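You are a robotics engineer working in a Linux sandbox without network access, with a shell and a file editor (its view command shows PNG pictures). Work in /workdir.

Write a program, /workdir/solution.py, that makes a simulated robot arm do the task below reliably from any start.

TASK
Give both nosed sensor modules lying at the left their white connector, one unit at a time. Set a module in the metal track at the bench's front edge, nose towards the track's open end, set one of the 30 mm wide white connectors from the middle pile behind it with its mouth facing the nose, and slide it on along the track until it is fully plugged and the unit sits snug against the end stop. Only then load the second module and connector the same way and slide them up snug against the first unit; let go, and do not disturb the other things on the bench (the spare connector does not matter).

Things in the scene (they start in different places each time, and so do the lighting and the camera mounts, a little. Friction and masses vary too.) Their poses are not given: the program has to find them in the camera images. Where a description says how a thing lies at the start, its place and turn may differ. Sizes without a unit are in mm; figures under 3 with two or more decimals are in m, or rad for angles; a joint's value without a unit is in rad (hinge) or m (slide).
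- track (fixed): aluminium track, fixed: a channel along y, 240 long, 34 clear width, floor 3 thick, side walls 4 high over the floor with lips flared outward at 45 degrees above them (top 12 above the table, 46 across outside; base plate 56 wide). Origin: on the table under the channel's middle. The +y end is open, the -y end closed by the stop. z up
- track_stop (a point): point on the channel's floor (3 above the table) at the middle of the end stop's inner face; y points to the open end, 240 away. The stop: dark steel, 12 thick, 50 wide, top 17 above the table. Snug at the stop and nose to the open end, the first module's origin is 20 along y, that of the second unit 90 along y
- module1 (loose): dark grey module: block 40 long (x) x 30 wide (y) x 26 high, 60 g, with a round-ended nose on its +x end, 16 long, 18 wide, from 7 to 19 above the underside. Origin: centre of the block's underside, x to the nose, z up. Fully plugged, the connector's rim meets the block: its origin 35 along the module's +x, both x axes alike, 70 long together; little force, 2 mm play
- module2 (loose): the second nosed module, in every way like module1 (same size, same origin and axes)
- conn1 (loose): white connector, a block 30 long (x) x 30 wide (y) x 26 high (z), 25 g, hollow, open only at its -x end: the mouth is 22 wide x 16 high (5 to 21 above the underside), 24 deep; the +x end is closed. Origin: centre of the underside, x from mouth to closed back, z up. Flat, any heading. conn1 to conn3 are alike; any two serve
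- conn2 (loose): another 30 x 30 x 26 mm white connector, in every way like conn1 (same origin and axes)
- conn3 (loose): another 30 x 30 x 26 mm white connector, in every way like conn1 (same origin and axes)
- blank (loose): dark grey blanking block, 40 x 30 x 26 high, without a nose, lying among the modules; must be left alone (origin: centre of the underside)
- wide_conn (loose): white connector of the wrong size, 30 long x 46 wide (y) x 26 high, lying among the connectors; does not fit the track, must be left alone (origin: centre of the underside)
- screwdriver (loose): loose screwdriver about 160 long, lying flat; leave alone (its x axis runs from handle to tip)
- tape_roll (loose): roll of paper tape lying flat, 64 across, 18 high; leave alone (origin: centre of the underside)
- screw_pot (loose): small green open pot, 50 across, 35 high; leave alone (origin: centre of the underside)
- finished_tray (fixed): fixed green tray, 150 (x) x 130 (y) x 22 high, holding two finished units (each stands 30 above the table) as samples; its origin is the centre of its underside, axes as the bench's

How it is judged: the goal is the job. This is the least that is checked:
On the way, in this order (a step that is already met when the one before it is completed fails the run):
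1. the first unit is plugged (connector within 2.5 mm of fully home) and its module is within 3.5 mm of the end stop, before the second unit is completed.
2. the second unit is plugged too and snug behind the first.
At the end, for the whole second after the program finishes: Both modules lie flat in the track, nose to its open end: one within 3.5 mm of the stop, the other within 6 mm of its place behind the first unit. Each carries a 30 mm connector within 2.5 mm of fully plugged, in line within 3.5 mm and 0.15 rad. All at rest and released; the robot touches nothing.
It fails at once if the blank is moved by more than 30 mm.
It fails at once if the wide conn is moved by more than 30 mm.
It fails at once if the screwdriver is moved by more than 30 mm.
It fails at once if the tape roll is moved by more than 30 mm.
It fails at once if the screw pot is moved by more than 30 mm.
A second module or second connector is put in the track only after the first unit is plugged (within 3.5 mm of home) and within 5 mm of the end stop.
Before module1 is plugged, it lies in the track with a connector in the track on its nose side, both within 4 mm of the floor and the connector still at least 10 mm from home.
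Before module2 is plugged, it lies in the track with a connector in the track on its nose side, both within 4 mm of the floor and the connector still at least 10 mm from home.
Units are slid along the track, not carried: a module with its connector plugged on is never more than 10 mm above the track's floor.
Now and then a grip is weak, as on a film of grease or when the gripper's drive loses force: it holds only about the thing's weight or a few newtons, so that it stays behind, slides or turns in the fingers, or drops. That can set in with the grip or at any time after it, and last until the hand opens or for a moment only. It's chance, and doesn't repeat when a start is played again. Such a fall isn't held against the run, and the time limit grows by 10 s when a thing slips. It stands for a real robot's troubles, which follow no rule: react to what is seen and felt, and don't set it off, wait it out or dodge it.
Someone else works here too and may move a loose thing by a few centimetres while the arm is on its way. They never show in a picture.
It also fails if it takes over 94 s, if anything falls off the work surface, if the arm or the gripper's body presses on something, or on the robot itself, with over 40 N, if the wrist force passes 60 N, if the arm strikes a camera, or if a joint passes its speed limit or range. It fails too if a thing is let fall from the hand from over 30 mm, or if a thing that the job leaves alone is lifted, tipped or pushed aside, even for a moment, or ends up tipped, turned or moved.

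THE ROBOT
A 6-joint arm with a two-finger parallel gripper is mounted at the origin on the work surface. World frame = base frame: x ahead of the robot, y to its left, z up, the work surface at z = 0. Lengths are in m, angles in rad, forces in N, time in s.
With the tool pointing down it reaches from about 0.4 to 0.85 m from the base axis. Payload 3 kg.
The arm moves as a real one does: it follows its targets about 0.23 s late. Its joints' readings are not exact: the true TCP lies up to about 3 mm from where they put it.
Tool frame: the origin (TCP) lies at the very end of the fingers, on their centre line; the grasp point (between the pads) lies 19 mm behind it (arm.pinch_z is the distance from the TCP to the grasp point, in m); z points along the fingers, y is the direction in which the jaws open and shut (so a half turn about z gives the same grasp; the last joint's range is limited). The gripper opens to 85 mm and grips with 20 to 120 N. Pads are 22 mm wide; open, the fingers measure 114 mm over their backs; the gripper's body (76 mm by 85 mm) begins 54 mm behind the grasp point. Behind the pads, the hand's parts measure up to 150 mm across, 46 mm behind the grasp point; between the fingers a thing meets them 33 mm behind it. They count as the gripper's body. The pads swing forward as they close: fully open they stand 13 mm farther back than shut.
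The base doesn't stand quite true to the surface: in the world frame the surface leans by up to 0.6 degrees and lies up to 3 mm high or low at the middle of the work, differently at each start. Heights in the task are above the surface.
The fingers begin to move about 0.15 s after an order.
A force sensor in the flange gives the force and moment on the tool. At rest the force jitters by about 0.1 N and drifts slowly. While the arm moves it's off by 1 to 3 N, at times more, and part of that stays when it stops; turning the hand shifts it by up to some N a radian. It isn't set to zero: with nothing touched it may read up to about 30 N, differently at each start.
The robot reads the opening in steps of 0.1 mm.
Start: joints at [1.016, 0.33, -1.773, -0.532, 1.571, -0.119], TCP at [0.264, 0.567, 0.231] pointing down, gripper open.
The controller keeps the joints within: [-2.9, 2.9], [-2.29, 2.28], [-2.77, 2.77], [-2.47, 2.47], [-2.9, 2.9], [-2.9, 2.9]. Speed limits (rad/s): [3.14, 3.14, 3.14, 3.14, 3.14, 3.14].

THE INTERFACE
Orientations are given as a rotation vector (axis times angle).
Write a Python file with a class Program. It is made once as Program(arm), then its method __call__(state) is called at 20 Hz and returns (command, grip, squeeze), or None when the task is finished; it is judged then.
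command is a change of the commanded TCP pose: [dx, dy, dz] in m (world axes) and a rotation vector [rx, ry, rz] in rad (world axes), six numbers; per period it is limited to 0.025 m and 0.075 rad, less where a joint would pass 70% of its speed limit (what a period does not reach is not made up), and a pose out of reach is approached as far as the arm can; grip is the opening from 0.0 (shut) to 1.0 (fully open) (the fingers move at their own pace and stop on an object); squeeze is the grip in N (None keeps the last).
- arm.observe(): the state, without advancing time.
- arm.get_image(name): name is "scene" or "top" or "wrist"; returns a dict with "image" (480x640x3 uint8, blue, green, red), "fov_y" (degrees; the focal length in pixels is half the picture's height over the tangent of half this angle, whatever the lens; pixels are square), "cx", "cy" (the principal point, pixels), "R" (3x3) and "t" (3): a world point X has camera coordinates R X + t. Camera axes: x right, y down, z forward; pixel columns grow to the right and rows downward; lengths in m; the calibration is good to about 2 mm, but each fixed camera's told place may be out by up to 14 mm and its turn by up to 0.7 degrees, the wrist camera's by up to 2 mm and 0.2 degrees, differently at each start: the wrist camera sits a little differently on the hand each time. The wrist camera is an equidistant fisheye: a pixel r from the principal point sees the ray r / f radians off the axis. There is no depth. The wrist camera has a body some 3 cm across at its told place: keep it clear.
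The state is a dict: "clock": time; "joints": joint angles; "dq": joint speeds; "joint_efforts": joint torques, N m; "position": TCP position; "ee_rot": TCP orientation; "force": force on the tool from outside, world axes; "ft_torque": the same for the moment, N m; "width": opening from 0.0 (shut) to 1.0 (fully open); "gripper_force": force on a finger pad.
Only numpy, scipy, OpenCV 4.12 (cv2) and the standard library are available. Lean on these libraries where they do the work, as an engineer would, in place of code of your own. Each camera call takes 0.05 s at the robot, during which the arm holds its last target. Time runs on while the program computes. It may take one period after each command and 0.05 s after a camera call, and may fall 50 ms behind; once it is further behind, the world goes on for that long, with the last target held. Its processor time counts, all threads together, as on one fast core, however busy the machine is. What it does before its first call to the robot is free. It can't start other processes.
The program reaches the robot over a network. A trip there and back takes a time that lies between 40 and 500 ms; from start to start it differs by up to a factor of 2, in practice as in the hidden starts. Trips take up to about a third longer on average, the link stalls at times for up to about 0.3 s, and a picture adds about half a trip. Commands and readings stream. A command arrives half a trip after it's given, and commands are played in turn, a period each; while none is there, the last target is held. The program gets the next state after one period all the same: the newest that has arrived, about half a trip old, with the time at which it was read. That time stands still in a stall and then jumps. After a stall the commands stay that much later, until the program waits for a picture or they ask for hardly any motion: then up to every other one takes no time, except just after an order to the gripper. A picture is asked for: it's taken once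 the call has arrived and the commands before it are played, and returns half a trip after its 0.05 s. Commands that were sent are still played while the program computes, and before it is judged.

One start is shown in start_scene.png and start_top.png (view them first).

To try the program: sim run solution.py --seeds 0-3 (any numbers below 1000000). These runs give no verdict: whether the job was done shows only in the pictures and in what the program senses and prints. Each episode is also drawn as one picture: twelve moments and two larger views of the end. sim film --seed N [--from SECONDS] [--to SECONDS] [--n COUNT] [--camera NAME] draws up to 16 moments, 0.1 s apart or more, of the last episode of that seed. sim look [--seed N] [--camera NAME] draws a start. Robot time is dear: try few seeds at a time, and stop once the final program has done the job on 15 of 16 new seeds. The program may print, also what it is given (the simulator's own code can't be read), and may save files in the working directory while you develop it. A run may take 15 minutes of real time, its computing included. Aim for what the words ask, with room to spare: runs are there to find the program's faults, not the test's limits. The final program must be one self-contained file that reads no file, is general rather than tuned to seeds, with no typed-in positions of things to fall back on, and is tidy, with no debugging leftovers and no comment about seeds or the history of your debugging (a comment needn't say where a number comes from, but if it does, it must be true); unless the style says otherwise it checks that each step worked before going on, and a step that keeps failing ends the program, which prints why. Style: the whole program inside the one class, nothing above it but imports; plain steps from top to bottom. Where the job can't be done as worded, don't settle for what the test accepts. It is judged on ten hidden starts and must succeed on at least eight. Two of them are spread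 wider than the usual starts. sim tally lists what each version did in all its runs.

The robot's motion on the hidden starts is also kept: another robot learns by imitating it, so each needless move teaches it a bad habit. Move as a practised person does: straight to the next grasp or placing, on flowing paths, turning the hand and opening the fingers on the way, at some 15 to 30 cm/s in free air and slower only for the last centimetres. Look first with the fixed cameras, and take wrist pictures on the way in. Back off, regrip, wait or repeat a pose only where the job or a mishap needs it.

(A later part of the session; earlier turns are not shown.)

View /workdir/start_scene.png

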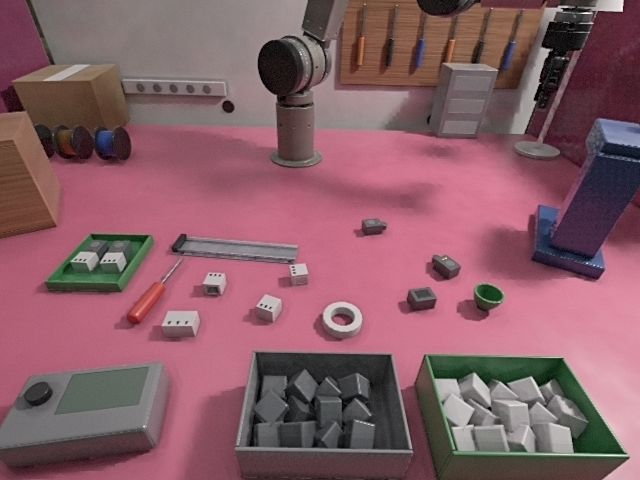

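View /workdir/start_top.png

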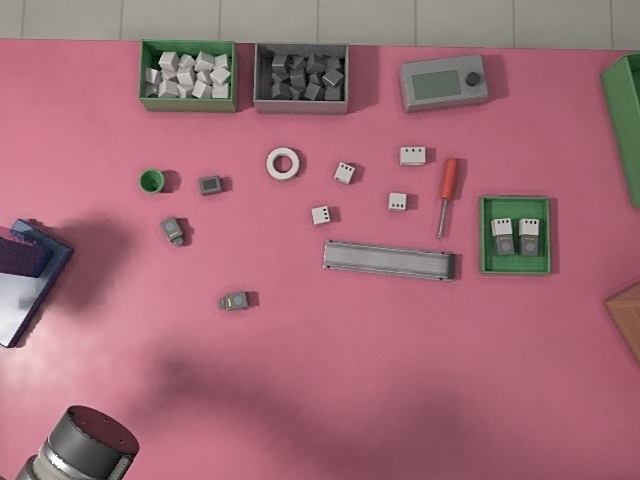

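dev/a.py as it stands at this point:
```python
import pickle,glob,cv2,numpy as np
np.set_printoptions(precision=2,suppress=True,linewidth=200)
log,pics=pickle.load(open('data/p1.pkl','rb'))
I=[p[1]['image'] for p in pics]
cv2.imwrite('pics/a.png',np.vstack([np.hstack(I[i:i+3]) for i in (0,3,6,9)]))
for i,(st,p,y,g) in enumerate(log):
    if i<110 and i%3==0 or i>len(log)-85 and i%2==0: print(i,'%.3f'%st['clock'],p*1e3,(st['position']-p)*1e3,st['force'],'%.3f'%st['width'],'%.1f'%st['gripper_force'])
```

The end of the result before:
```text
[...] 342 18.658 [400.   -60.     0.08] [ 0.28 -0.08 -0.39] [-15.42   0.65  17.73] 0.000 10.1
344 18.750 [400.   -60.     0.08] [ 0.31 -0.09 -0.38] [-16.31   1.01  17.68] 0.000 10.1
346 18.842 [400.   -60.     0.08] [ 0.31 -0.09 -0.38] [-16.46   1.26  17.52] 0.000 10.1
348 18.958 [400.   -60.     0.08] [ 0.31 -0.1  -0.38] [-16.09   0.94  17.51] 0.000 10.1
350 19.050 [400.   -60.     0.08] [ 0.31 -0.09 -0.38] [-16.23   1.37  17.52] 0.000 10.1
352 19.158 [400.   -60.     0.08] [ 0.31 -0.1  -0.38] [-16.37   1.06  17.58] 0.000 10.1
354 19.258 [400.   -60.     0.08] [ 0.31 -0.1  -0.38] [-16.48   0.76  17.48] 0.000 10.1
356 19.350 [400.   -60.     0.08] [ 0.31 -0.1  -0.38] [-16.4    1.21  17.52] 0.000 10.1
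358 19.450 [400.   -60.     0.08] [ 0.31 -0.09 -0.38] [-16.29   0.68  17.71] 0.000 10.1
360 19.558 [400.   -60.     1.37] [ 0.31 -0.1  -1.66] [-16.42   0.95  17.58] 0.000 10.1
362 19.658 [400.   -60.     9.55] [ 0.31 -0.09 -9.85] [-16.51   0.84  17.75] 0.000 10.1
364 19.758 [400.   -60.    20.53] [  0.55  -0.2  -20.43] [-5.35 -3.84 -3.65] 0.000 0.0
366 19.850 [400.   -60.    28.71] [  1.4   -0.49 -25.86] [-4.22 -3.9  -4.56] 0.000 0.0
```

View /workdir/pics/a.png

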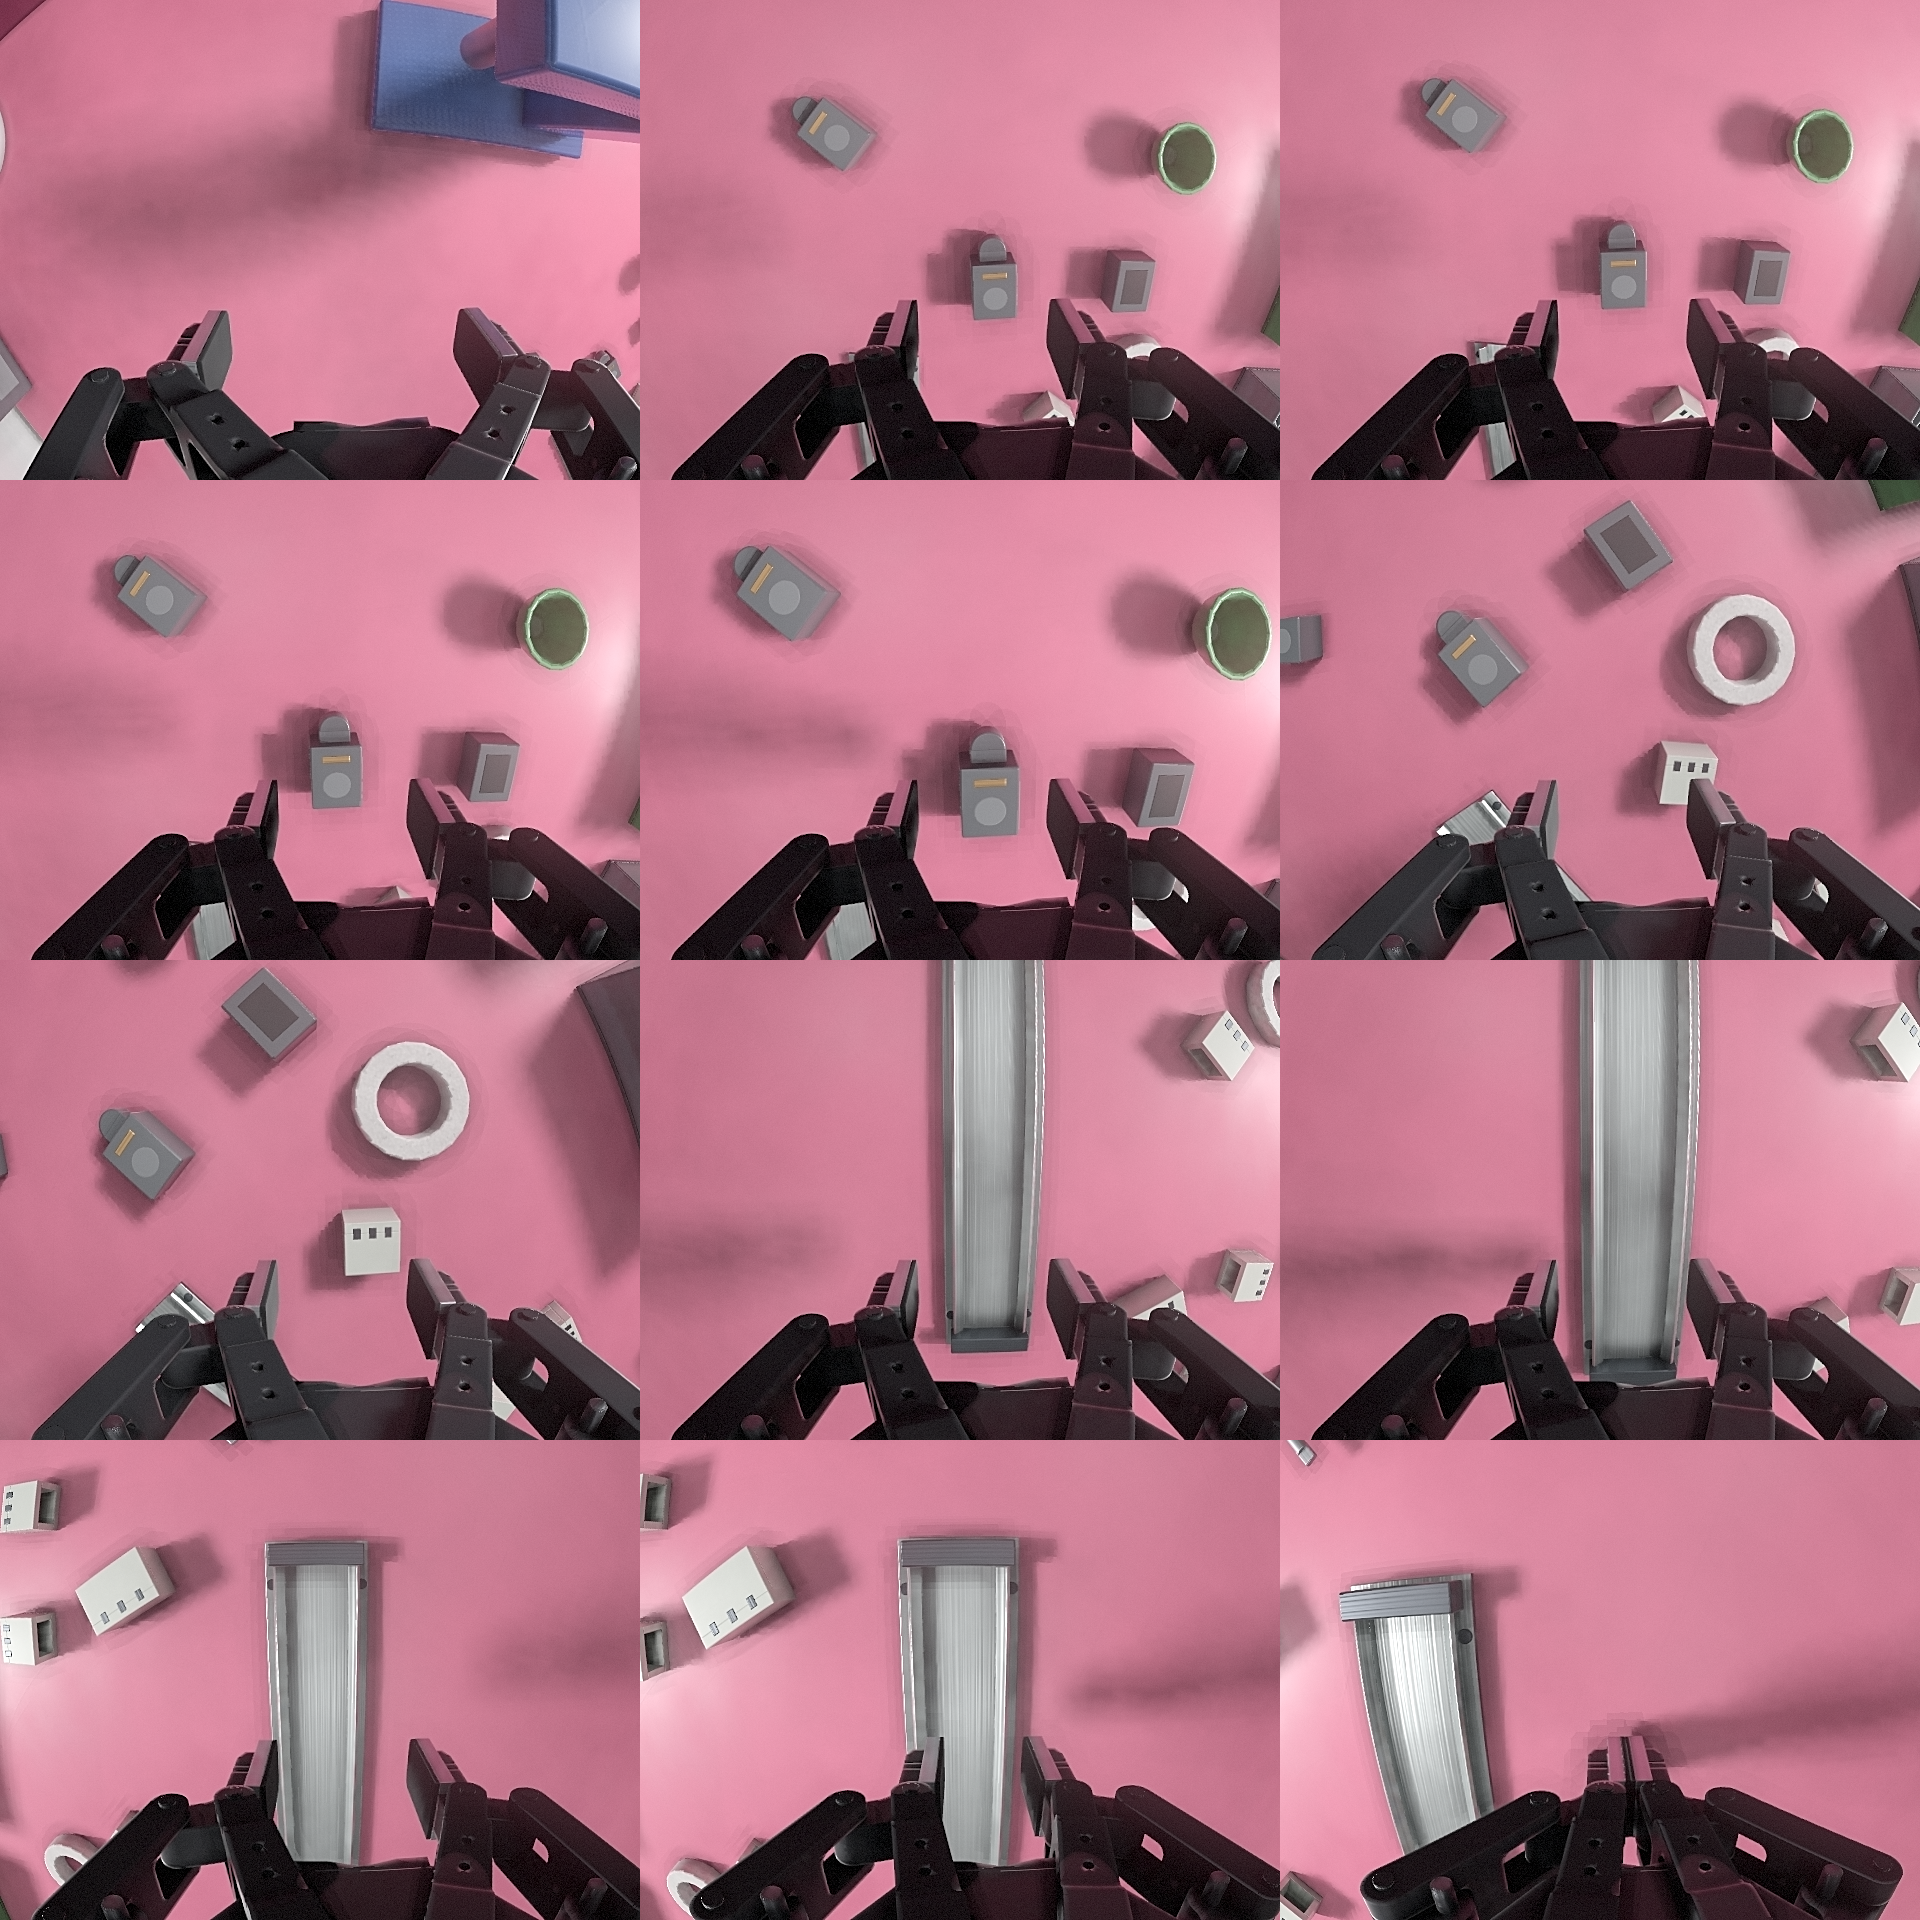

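```bash
cd /workdir; cat > dev/a.py <<'E'
import pickle,glob,cv2,numpy as np
log,pics=pickle.load(open('data/p1.pkl','rb'))
P={p[0]:p[1]['image'] for p in pics}
def c(n,x,y): return cv2.resize(P[n][y-75:y+75,x-75:x+75],None,fx=4,fy=4,interpolation=cv2.INTER_CUBIC)
cv2.imwrite('pics/a.png',np.vstack([np.hstack([c('m60',348,305),c('c50',372,285),c('t45r',320,150)]),np.hstack([c('t45',352,360),c('t45r',340,330),c('shut',130,190)])]))
print(P['m60'][320,312:326]); print(P['c50'][290,338:350]); print(P['t45r'][200,255:275]);print(P['t45r'][200,358:380])
E
python3 dev/a.py
```

View /workdir/pics/a.png

```text
[[ 71  60 100]
 [ 69  59  98]
 [ 71  61 100]
 [ 69  58  97]
 [ 68  58  96]
 [ 70  61  96]
 [ 65  56  88]
 [ 67  59  85]
 [ 80  74  92]
 [ 94  88  99]
 [131 126 131]
 [131 126 128]
 [126 121 121]
 [129 125 125]]
[[ 71  61 100]
 [ 79  69 108]
 [ 74  65 104]
 [ 72  63 101]
 [ 73  66 101]
 [ 70  66  94]
 [101  99 120]
 [198 199 211]
 [207 211 217]
 [199 204 205]
 [197 202 202]
 [195 200 199]]
[[150 128 204]
 [150 128 202]
 [142 121 193]
 [143 124 189]
 [135 120 174]
 [143 132 170]
 [255 255 255]
 [144 140 151]
 [152 150 155]
 [166 165 166]
 [161 160 161]
 [165 163 166]
 [157 155 160]
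 [155 152 161]
 [179 175 187]
 [220 217 228]
 [255 255 255]
 [126 125 130]
 [119 118 120]
 [129 129 130]]
[[209 209 205]
 [197 197 193]
 [219 219 215]
 [255 255 254]
 [255 255 255]
 [207 206 204]
 [189 188 189]
 [234 232 238]
 [242 238 251]
 [112 106 126]
 [122 116 137]
 [114 109 127]
 [113 109 121]
 [114 111 119]
 [114 112 117]
 [114 113 116]
 [112 111 115]
 [112 111 117]
 [117 114 124]
 [108 104 119]
 [ 90  84 106]
 [ 90  83 111]]
```

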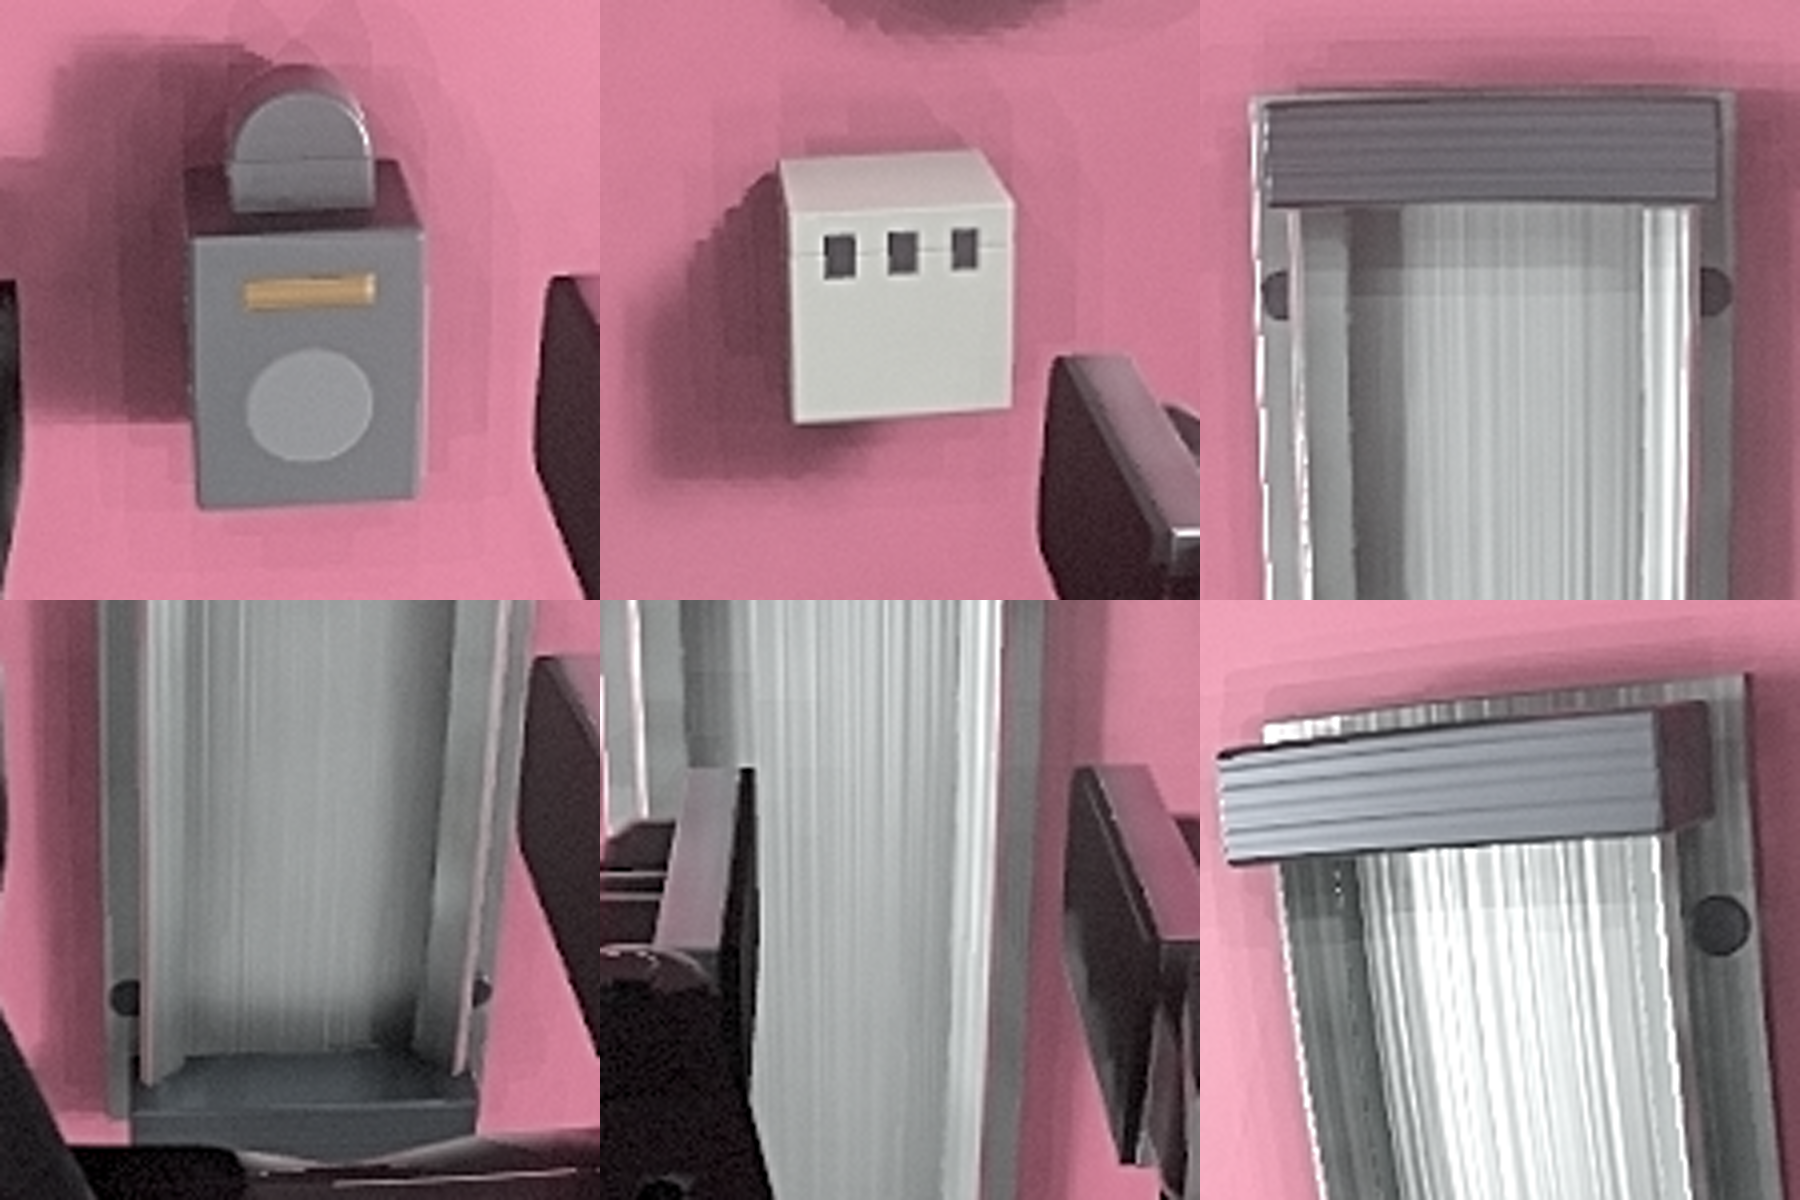

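```bash
cd /workdir; cat > dev/a.py <<'E'
import pickle,glob,cv2,numpy as np
np.set_printoptions(precision=3,suppress=True)
log,pics=pickle.load(open('data/p1.pkl','rb'))
P={p[0]:p[1] for p in pics}
def proj(c,X):
    q=X@c['R'].T+c['t']; f=240/np.tan(np.radians(c['fov_y']/2)); r=np.hypot(q[...,0],q[...,1]); k=f*np.arctan2(r,q[...,2])/r
    return np.stack([c['cx']+k*q[...,0],c['cy']+k*q[...,1]],-1)
def ray(c,u,v,fish):
    f=240/np.tan(np.radians(c['fov_y']/2)); d=np.array([u-c['cx'],v-c['cy']])/f; r=np.hypot(*d)
    q=np.r_[d/r*np.sin(r),np.cos(r)] if fish else np.r_[d,1]
    q=c['R'].T@q; return -c['R'].T@c['t'],q/np.linalg.norm(q)
def rect(n,u,v,z,yaw):
    c=P[n]; C,r=ray(c,u,v,1); X0=C+r*(z-C[2])/r[2]; print(n,X0)
    a=(np.arange(600)-300)*1e-4*1.25; A,B=np.meshgrid(a,-a)
    X=X0+A[...,None]*[np.cos(yaw),np.sin(yaw),0]+B[...,None]*[-np.sin(yaw),np.cos(yaw),0]
    m=proj(c,X).astype(np.float32); I=cv2.remap(c['image'],m,None,cv2.INTER_CUBIC)
    for i in range(20,600,40): I[i,:12]=0; I[:12,i]=0
    return I
cv2.imwrite('pics/a.png',np.vstack([np.hstack([rect('m60',350,322,.026,1.8),rect('m60',145,115,.026,2.55),rect('c50',372,291,.026,1.0)]),np.hstack([rect('t45r',319,125,.017,1.75),rect('t45r',319,125,.003,1.75),rect('t45',352,398,.003,1.75)])]))
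d=pickle.load(open(sorted(glob.glob('data/p0_*'))[0],'rb'))
for u,v in [(381,2),(372,127),(581,157)]:
    C,r=ray(d['wrist'],u,v,1); print('base',C+r*(0.025-C[2])/r[2])
for u,v in [(552,62),(497,80),(639,118)]:
    C,r=ray(d['wrist'],u,v,1); print('head',[C+r*(z-C[2])/r[2] for z in (.15,.2,.25)])
for u,v in [(606,100),(595,118),(635,140)]:
    C,r=ray(d['scene'],u,v,0); print('head scene',[C+r*(z-C[2])/r[2] for z in (.15,.2,.25)])
E
python3 dev/a.py
```

View /workdir/pics/a.png

```text
m60 [0.518 0.215 0.026]
m60 [0.4   0.294 0.026]
c50 [0.594 0.104 0.026]
t45r [ 0.494 -0.102  0.017]
t45r [ 0.494 -0.102  0.003]
t45 [ 0.493 -0.104  0.003]
base [0.383 0.72  0.025]
base [0.327 0.62  0.025]
base [0.522 0.514 0.025]
head [array([0.438, 0.622, 0.15 ]), array([0.403, 0.625, 0.2  ]), array([0.369, 0.629, 0.25 ])]
head [array([0.394, 0.624, 0.15 ]), array([0.37 , 0.627, 0.2  ]), array([0.345, 0.629, 0.25 ])]
head [array([0.501, 0.565, 0.15 ]), array([0.452, 0.581, 0.2  ]), array([0.404, 0.597, 0.25 ])]
head scene [array([0.067, 0.897, 0.15 ]), array([0.24 , 0.747, 0.2  ]), array([0.413, 0.598, 0.25 ])]
head scene [array([0.216, 0.764, 0.15 ]), array([0.362, 0.638, 0.2  ]), array([0.509, 0.512, 0.25 ])]
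head scene [array([0.354, 0.759, 0.15 ]), array([0.477, 0.634, 0.2  ]), array([0.599, 0.508, 0.25 ])]
```

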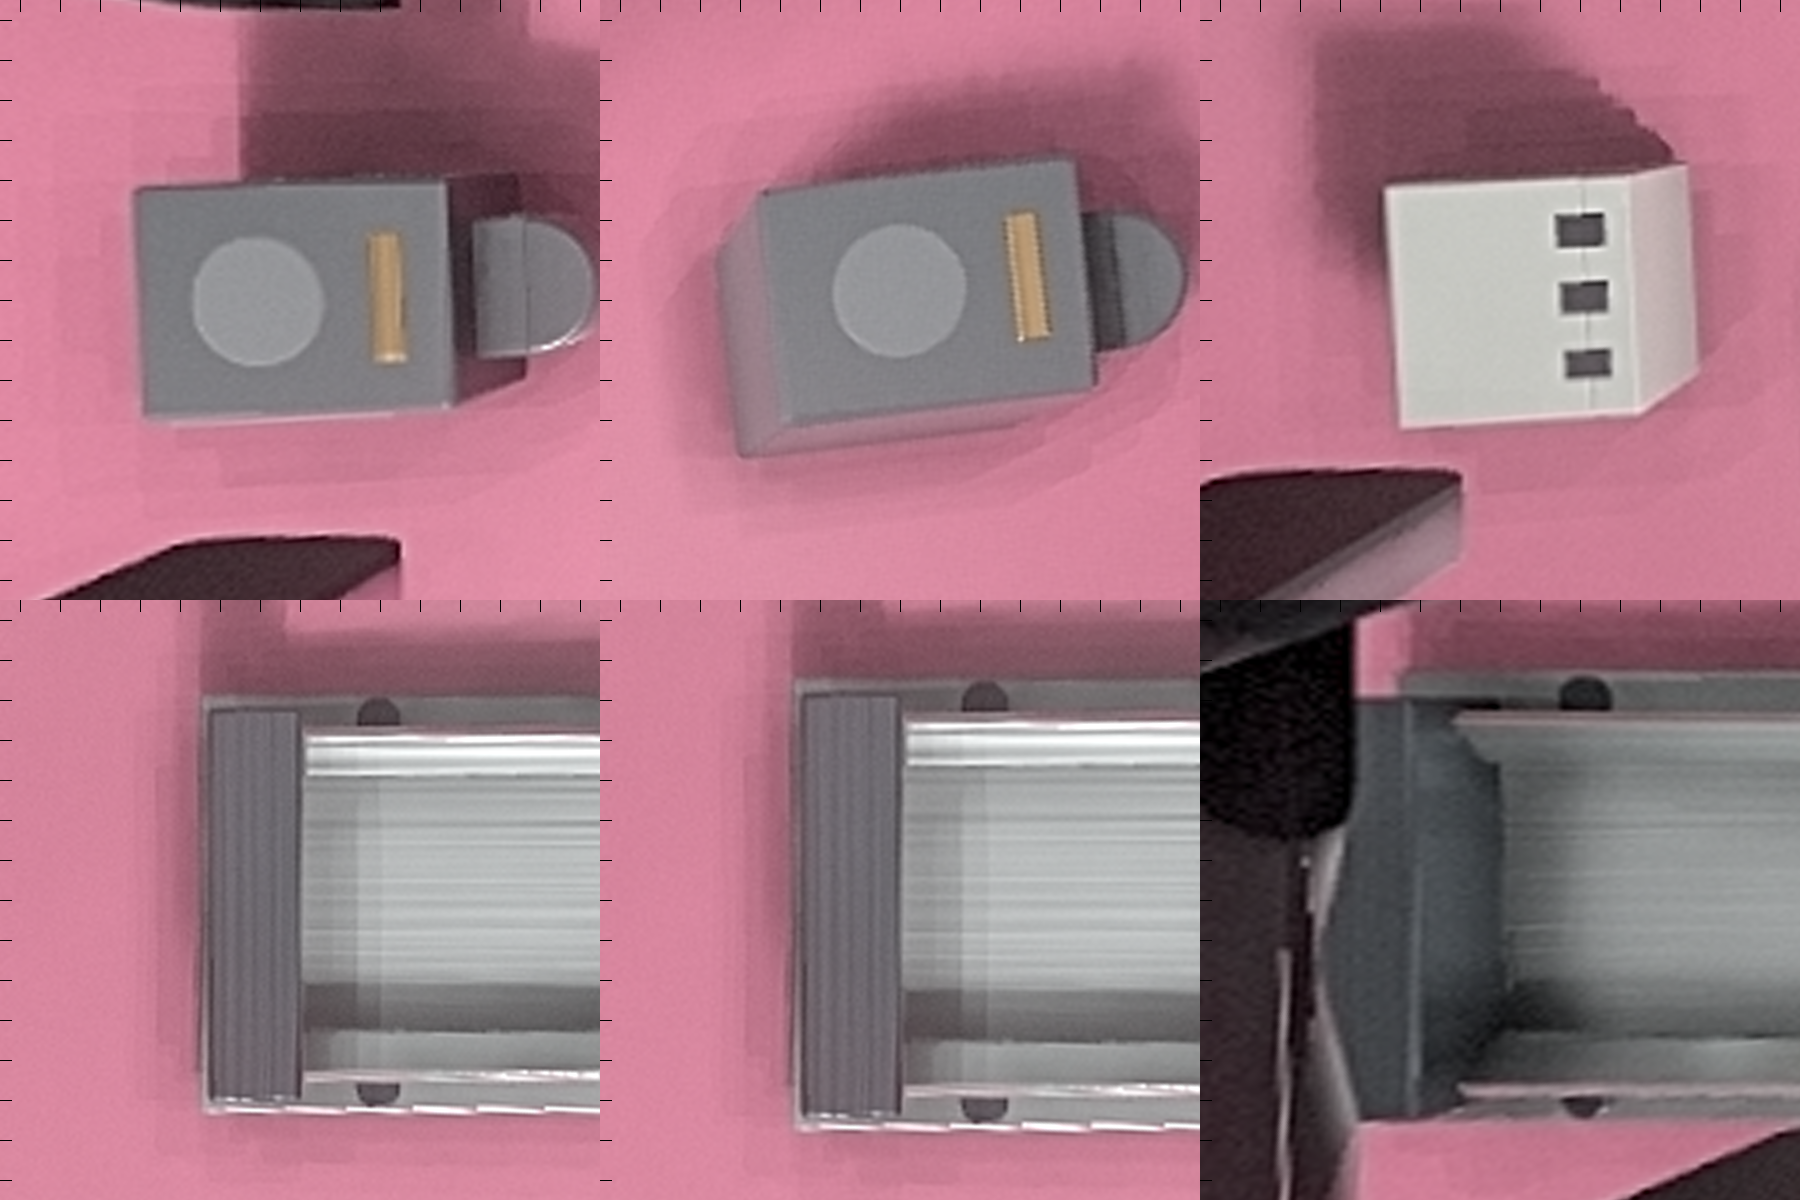

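```bash
cd /workdir; mkdir -p data/look; time (for s in $(seq 0 39); do for c in wrist top; do f=$(sim look --seed $s --camera $c | awk '{print $2}'); mv $f data/look/${c}_$s.png; done; done); python3 -c "
import cv2,numpy as np
I=[cv2.resize(np.hstack([cv2.imread('data/look/wrist_%d.png'%i)[295:405,a:b] for a,b in((170,245),(445,520))]),None,fx=3,fy=3,interpolation=cv2.INTER_CUBIC) for i in range(16)]
cv2.imwrite('pics/a.png',np.vstack([np.hstack(I[i:i+4]) for i in (0,4,8,12)]))"
```

View /workdir/pics/a.png

```text

real	4m3.608s
user	0m3.066s
sys	0m0.838s
```

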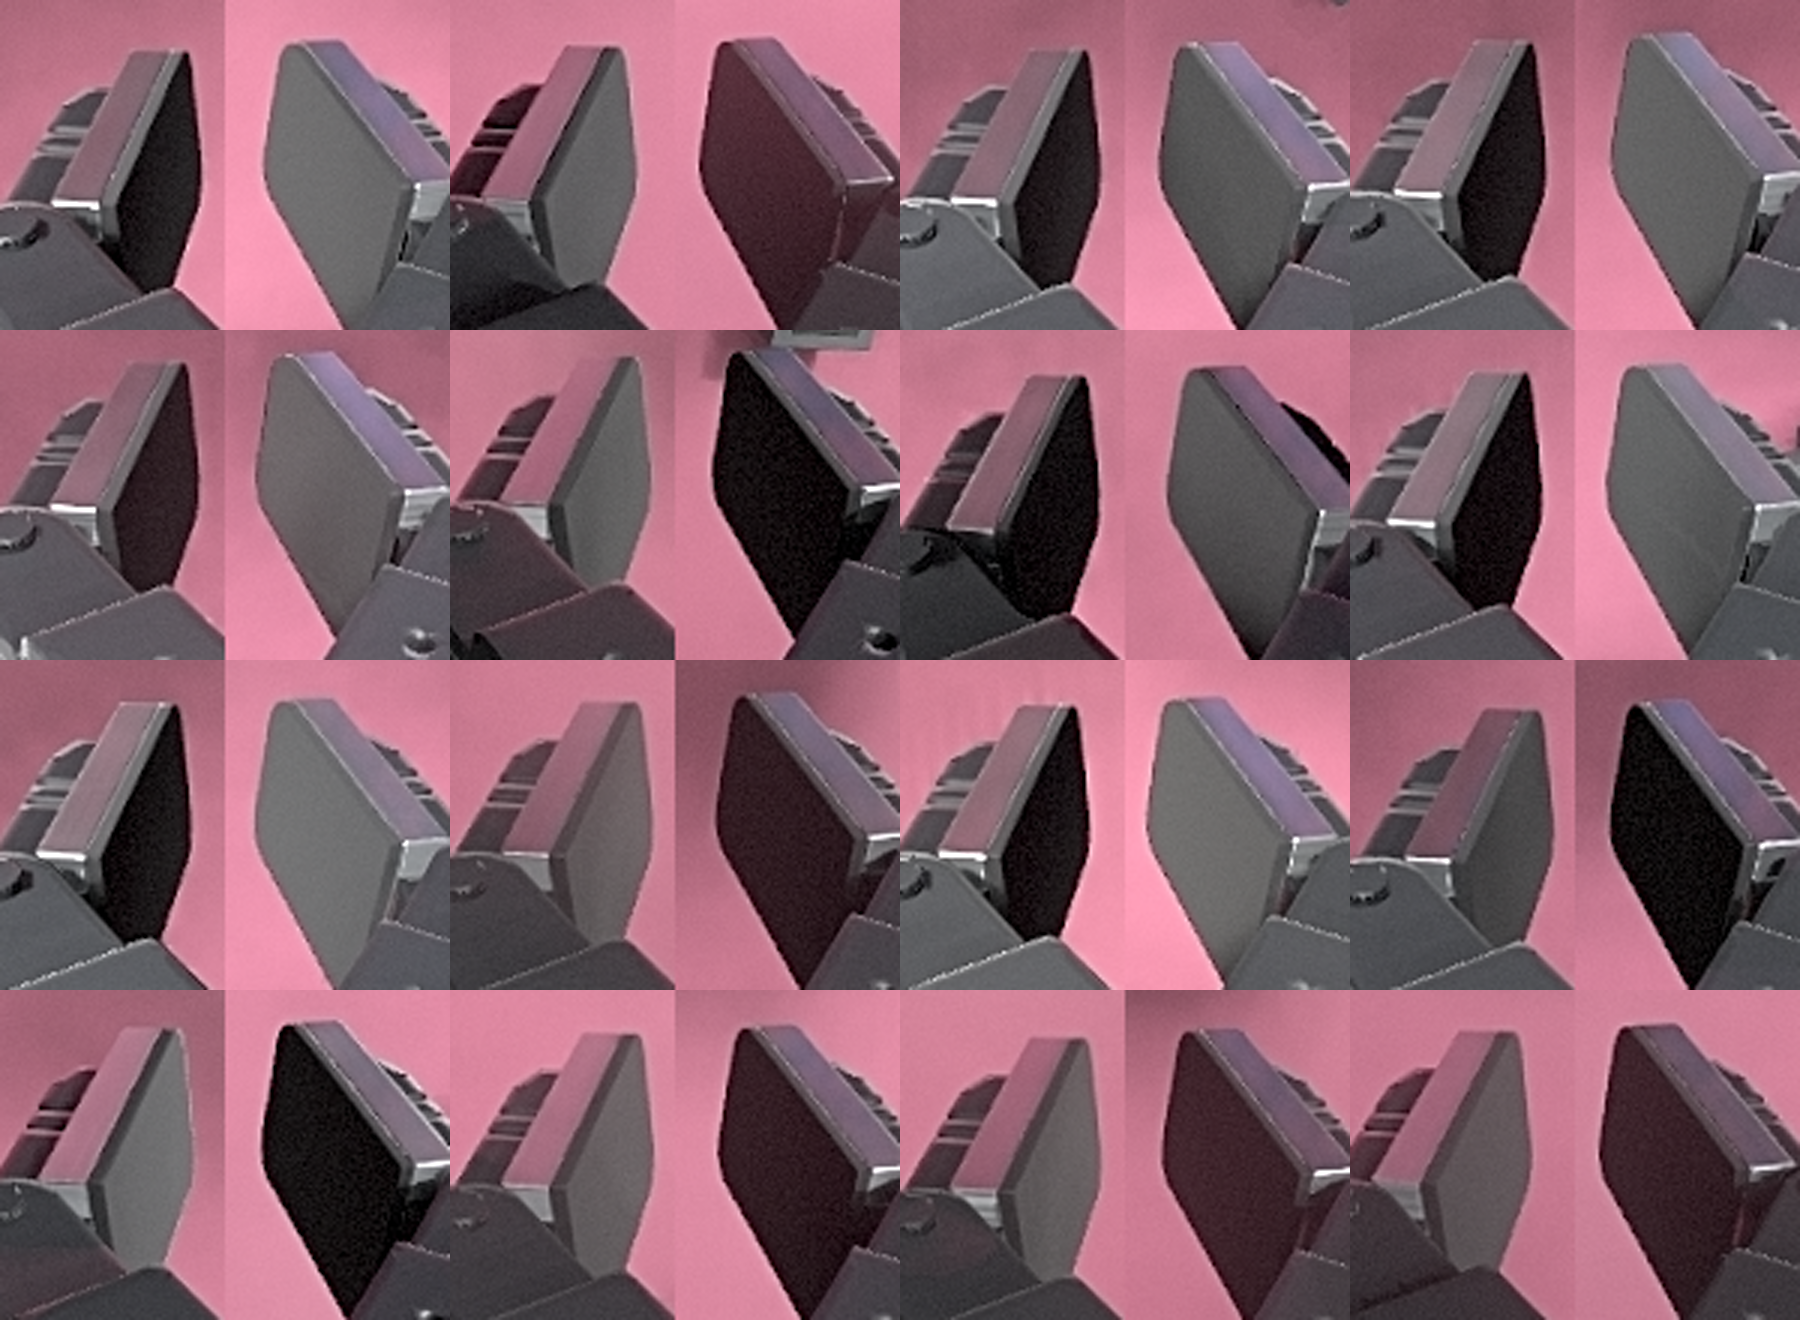

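```bash
cd /workdir; cat > dev/a.py <<'E'
import pickle,glob,cv2,numpy as np
from scipy.spatial.transform import Rotation as Ro
np.set_printoptions(precision=3,suppress=True,linewidth=200)
log,pics=pickle.load(open('data/p1.pkl','rb'))
for i,(st,p,y,g) in enumerate(log):
    R=Ro.from_rotvec(st['ee_rot']).as_matrix()
    if i%12==0 or 62<i<84 : print(i,st['clock'].__round__(2),st['joints'],st['position'],'%.3f %.3f'%(y,np.arctan2(R[1,0],R[0,0])),R[:2,2], '%.3f'%st['width'])
for n,im,st,p,y in pics:
    R=Ro.from_rotvec(st['ee_rot']).as_matrix(); print(n, 1e3*R.T@(-im['R'].T@im['t']-st['position']))
E
python3 dev/a.py
```

```text
0 0.0 [ 1.016  0.33  -1.773 -0.532  1.571 -0.119] [0.264 0.566 0.231] 1.136 1.135 [-0.001 -0.001] 1.000
12 0.7 [ 0.987  0.315 -1.815 -0.56   1.571 -0.182] [0.275 0.551 0.226] 1.243 1.169 [0. 0.] 0.600
24 1.3 [ 0.817  0.269 -1.988 -0.687  1.571 -0.517] [0.337 0.468 0.198] 1.458 1.335 [0. 0.] 0.600
36 1.89 [ 0.568  0.281 -2.122 -0.841  1.571 -0.991] [0.421 0.356 0.166] 1.677 1.559 [0.008 0.005] 0.600
48 2.49 [ 0.359  0.367 -2.144 -0.946  1.571 -1.386] [0.488 0.262 0.133] 1.797 1.745 [0.005 0.002] 0.600
60 3.23 [ 0.299  0.411 -2.131 -0.971  1.571 -1.501] [0.508 0.234 0.121] 1.800 1.800 [0. 0.] 0.600
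63 3.38 [ 0.298  0.411 -2.13  -0.971  1.571 -1.501] [0.508 0.234 0.121] 1.800 1.800 [0. 0.] 0.600
64 3.58 [ 0.298  0.411 -2.13  -0.971  1.572 -1.502] [0.508 0.234 0.121] 1.800 1.800 [-0.     0.001] 0.600
65 3.62 [ 0.298  0.411 -2.13  -0.971  1.572 -1.502] [0.508 0.234 0.121] 1.800 1.800 [-0.     0.001] 0.600
66 3.67 [ 0.298  0.412 -2.13  -0.971  1.572 -1.502] [0.508 0.234 0.12 ] 1.800 1.800 [-0.     0.001] 0.600
67 3.73 [ 0.298  0.414 -2.13  -0.974  1.572 -1.502] [0.509 0.234 0.12 ] 1.800 1.800 [0.001 0.001] 0.600
68 3.77 [ 0.298  0.42  -2.13  -0.982  1.572 -1.502] [0.509 0.235 0.118] 1.800 1.800 [0.002 0.002] 0.600
69 3.83 [ 0.298  0.432 -2.13  -0.996  1.572 -1.502] [0.511 0.235 0.115] 1.800 1.800 [0.005 0.003] 0.600
70 3.88 [ 0.298  0.452 -2.131 -1.021  1.572 -1.502] [0.513 0.236 0.11 ] 1.800 1.800 [0.008 0.004] 0.600
71 3.92 [ 0.298  0.469 -2.133 -1.041  1.572 -1.502] [0.513 0.236 0.104] 1.800 1.800 [0.009 0.004] 0.600
72 4.11 [ 0.298  0.546 -2.144 -1.127  1.572 -1.502] [0.513 0.236 0.077] 1.800 1.800 [0.008 0.004] 0.600
73 4.16 [ 0.298  0.559 -2.145 -1.141  1.572 -1.502] [0.512 0.236 0.072] 1.800 1.800 [0.007 0.004] 0.600
74 4.2 [ 0.298  0.566 -2.147 -1.15   1.572 -1.502] [0.512 0.235 0.069] 1.800 1.800 [0.006 0.003] 0.600
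75 4.26 [ 0.298  0.573 -2.15  -1.158  1.572 -1.502] [0.511 0.235 0.066] 1.800 1.800 [0.005 0.003] 0.600
76 4.3 [ 0.298  0.577 -2.151 -1.162  1.572 -1.502] [0.511 0.235 0.065] 1.800 1.800 [0.004 0.003] 0.600
77 4.35 [ 0.298  0.58  -2.152 -1.165  1.572 -1.502] [0.51  0.235 0.064] 1.800 1.800 [0.003 0.002] 0.600
78 4.4 [ 0.298  0.581 -2.153 -1.167  1.572 -1.502] [0.51  0.235 0.063] 1.800 1.800 [0.003 0.002] 0.600
79 4.45 [ 0.298  0.582 -2.154 -1.168  1.572 -1.502] [0.509 0.235 0.062] 1.800 1.800 [0.002 0.002] 0.600
80 4.51 [ 0.298  0.583 -2.155 -1.169  1.572 -1.502] [0.509 0.234 0.062] 1.800 1.800 [0.002 0.002] 0.600
81 4.55 [ 0.298  0.584 -2.155 -1.169  1.572 -1.502] [0.509 0.234 0.061] 1.800 1.800 [0.001 0.002] 0.600
82 4.6 [ 0.298  0.584 -2.155 -1.17   1.572 -1.502] [0.509 0.234 0.061] 1.800 1.800 [0.001 0.002] 0.600
83 4.66 [ 0.298  0.584 -2.155 -1.17   1.572 -1.502] [0.509 0.234 0.061] 1.793 1.800 [0.001 0.002] 0.600
84 4.85 [ 0.298  0.584 -2.156 -1.17   1.572 -1.502] [0.508 0.234 0.061] 1.773 1.800 [0.    0.001] 0.600
96 5.43 [ 0.214  0.565 -2.124 -1.109  1.572 -1.289] [0.533 0.192 0.069] 1.101 1.503 [-0.009 -0.001] 0.600
108 6.17 [ 0.083  0.551 -2.021 -1.     1.572 -0.923] [0.583 0.123 0.091] 1.000 1.006 [-0.002  0.001] 0.600
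120 6.91 [ 0.042  0.628 -2.104 -1.154  1.572 -1.076] [0.565 0.098 0.051] 1.399 1.118 [-0.007  0.001] 0.600
132 7.52 [-0.163  0.452 -2.385 -1.258  1.572 -1.787] [ 0.489 -0.005  0.072] 1.750 1.623 [-0.007  0.002] 0.600
144 8.25 [-0.222  0.402 -2.444 -1.274  1.572 -1.971] [ 0.47 -0.03  0.08] 1.750 1.749 [-0.001  0.001] 0.600
156 8.85 [-0.222  0.532 -2.451 -1.416  1.572 -1.972] [ 0.471 -0.03   0.05 ] 1.750 1.750 [0.004 0.   ] 0.600
168 9.58 [-0.222  0.549 -2.451 -1.429  1.572 -1.953] [ 0.47  -0.03   0.046] 1.615 1.731 [0.    0.001] 0.600
180 10.18 [-0.222  0.542 -2.451 -1.423  1.572 -1.639] [ 0.47  -0.03   0.047] 1.102 1.417 [0.001 0.001] 0.600
192 10.78 [-0.222  0.512 -2.451 -1.394  1.572 -1.001] [ 0.47  -0.03   0.054] 0.371 0.779 [0.001 0.001] 0.600
204 11.38 [-0.222  0.476 -2.451 -1.357  1.572 -0.231] [ 0.47  -0.03   0.063] -0.403 0.009 [0.001 0.001] 0.600
216 11.97 [-0.222  0.442 -2.451 -1.321  1.572  0.491] [ 0.469 -0.029  0.07 ] -1.047 -0.713 [-0.002  0.002] 0.600
228 12.57 [-0.222  0.418 -2.451 -1.293  1.572  1.01 ] [ 0.467 -0.029  0.075] -1.384 -1.232 [-0.005  0.002] 0.600
240 13.18 [-0.222  0.404 -2.447 -1.278  1.572  1.176] [ 0.469 -0.03   0.079] -1.400 -1.398 [-0.002  0.002] 0.600
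252 13.91 [-0.222  0.488 -2.445 -1.367  1.57   1.179] [ 0.473 -0.031  0.062] -1.400 -1.401 [ 0.005 -0.002] 0.360
264 14.64 [-0.222  0.549 -2.454 -1.433  1.57   1.179] [ 0.469 -0.03   0.046] -1.400 -1.401 [ 0.    -0.001] 0.353
276 15.24 [-0.321  0.609 -2.654 -1.693  1.57   1.078] [ 0.404 -0.057  0.033] -1.400 -1.400 [ 0.001 -0.001] 0.000
288 15.95 [-0.332  0.764 -2.651 -1.844  1.57   1.069] [ 0.399 -0.059  0.007] -1.400 -1.400 [-0.001 -0.001] 0.000
300 16.55 [-0.332  0.772 -2.649 -1.85   1.57   1.068] [ 0.4   -0.06   0.005] -1.400 -1.400 [ 0.    -0.001] 0.000
312 17.16 [-0.332  0.782 -2.647 -1.859  1.57   1.068] [ 0.4   -0.06   0.004] -1.400 -1.400 [ 0.    -0.001] 0.000
324 17.76 [-0.332  0.791 -2.646 -1.867  1.569  1.068] [ 0.4   -0.06   0.002] -1.400 -1.400 [-0.    -0.002] 0.000
336 18.35 [-0.332  0.801 -2.644 -1.875  1.569  1.068] [ 0.4  -0.06  0.  ] -1.400 -1.400 [-0.    -0.002] 0.000
348 18.96 [-0.332  0.806 -2.644 -1.881  1.569  1.068] [ 0.4  -0.06 -0.  ] -1.400 -1.400 [ 0.001 -0.003] 0.000
360 19.56 [-0.332  0.806 -2.644 -1.881  1.569  1.068] [ 0.4  -0.06 -0.  ] -1.400 -1.400 [ 0.001 -0.003] 0.000
start [  72.07   -11.039 -143.337]
m_moving [  76.9    -13.335 -144.767]
m120 [  72.027  -11.061 -143.29 ]
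m60mov [  72.095  -10.914 -154.871]
m60 [  72.075  -10.95  -143.464]
c100 [  76.012  -23.409 -140.51 ]
c50 [  71.736  -11.767 -152.283]
t80 [  72.178  -10.822 -143.029]
t45 [  72.058  -11.007 -143.618]
t80r [  72.013  -10.967 -143.162]
t45r [  72.158  -11.245 -143.749]
shut [  71.734  -10.816 -143.33 ]
```

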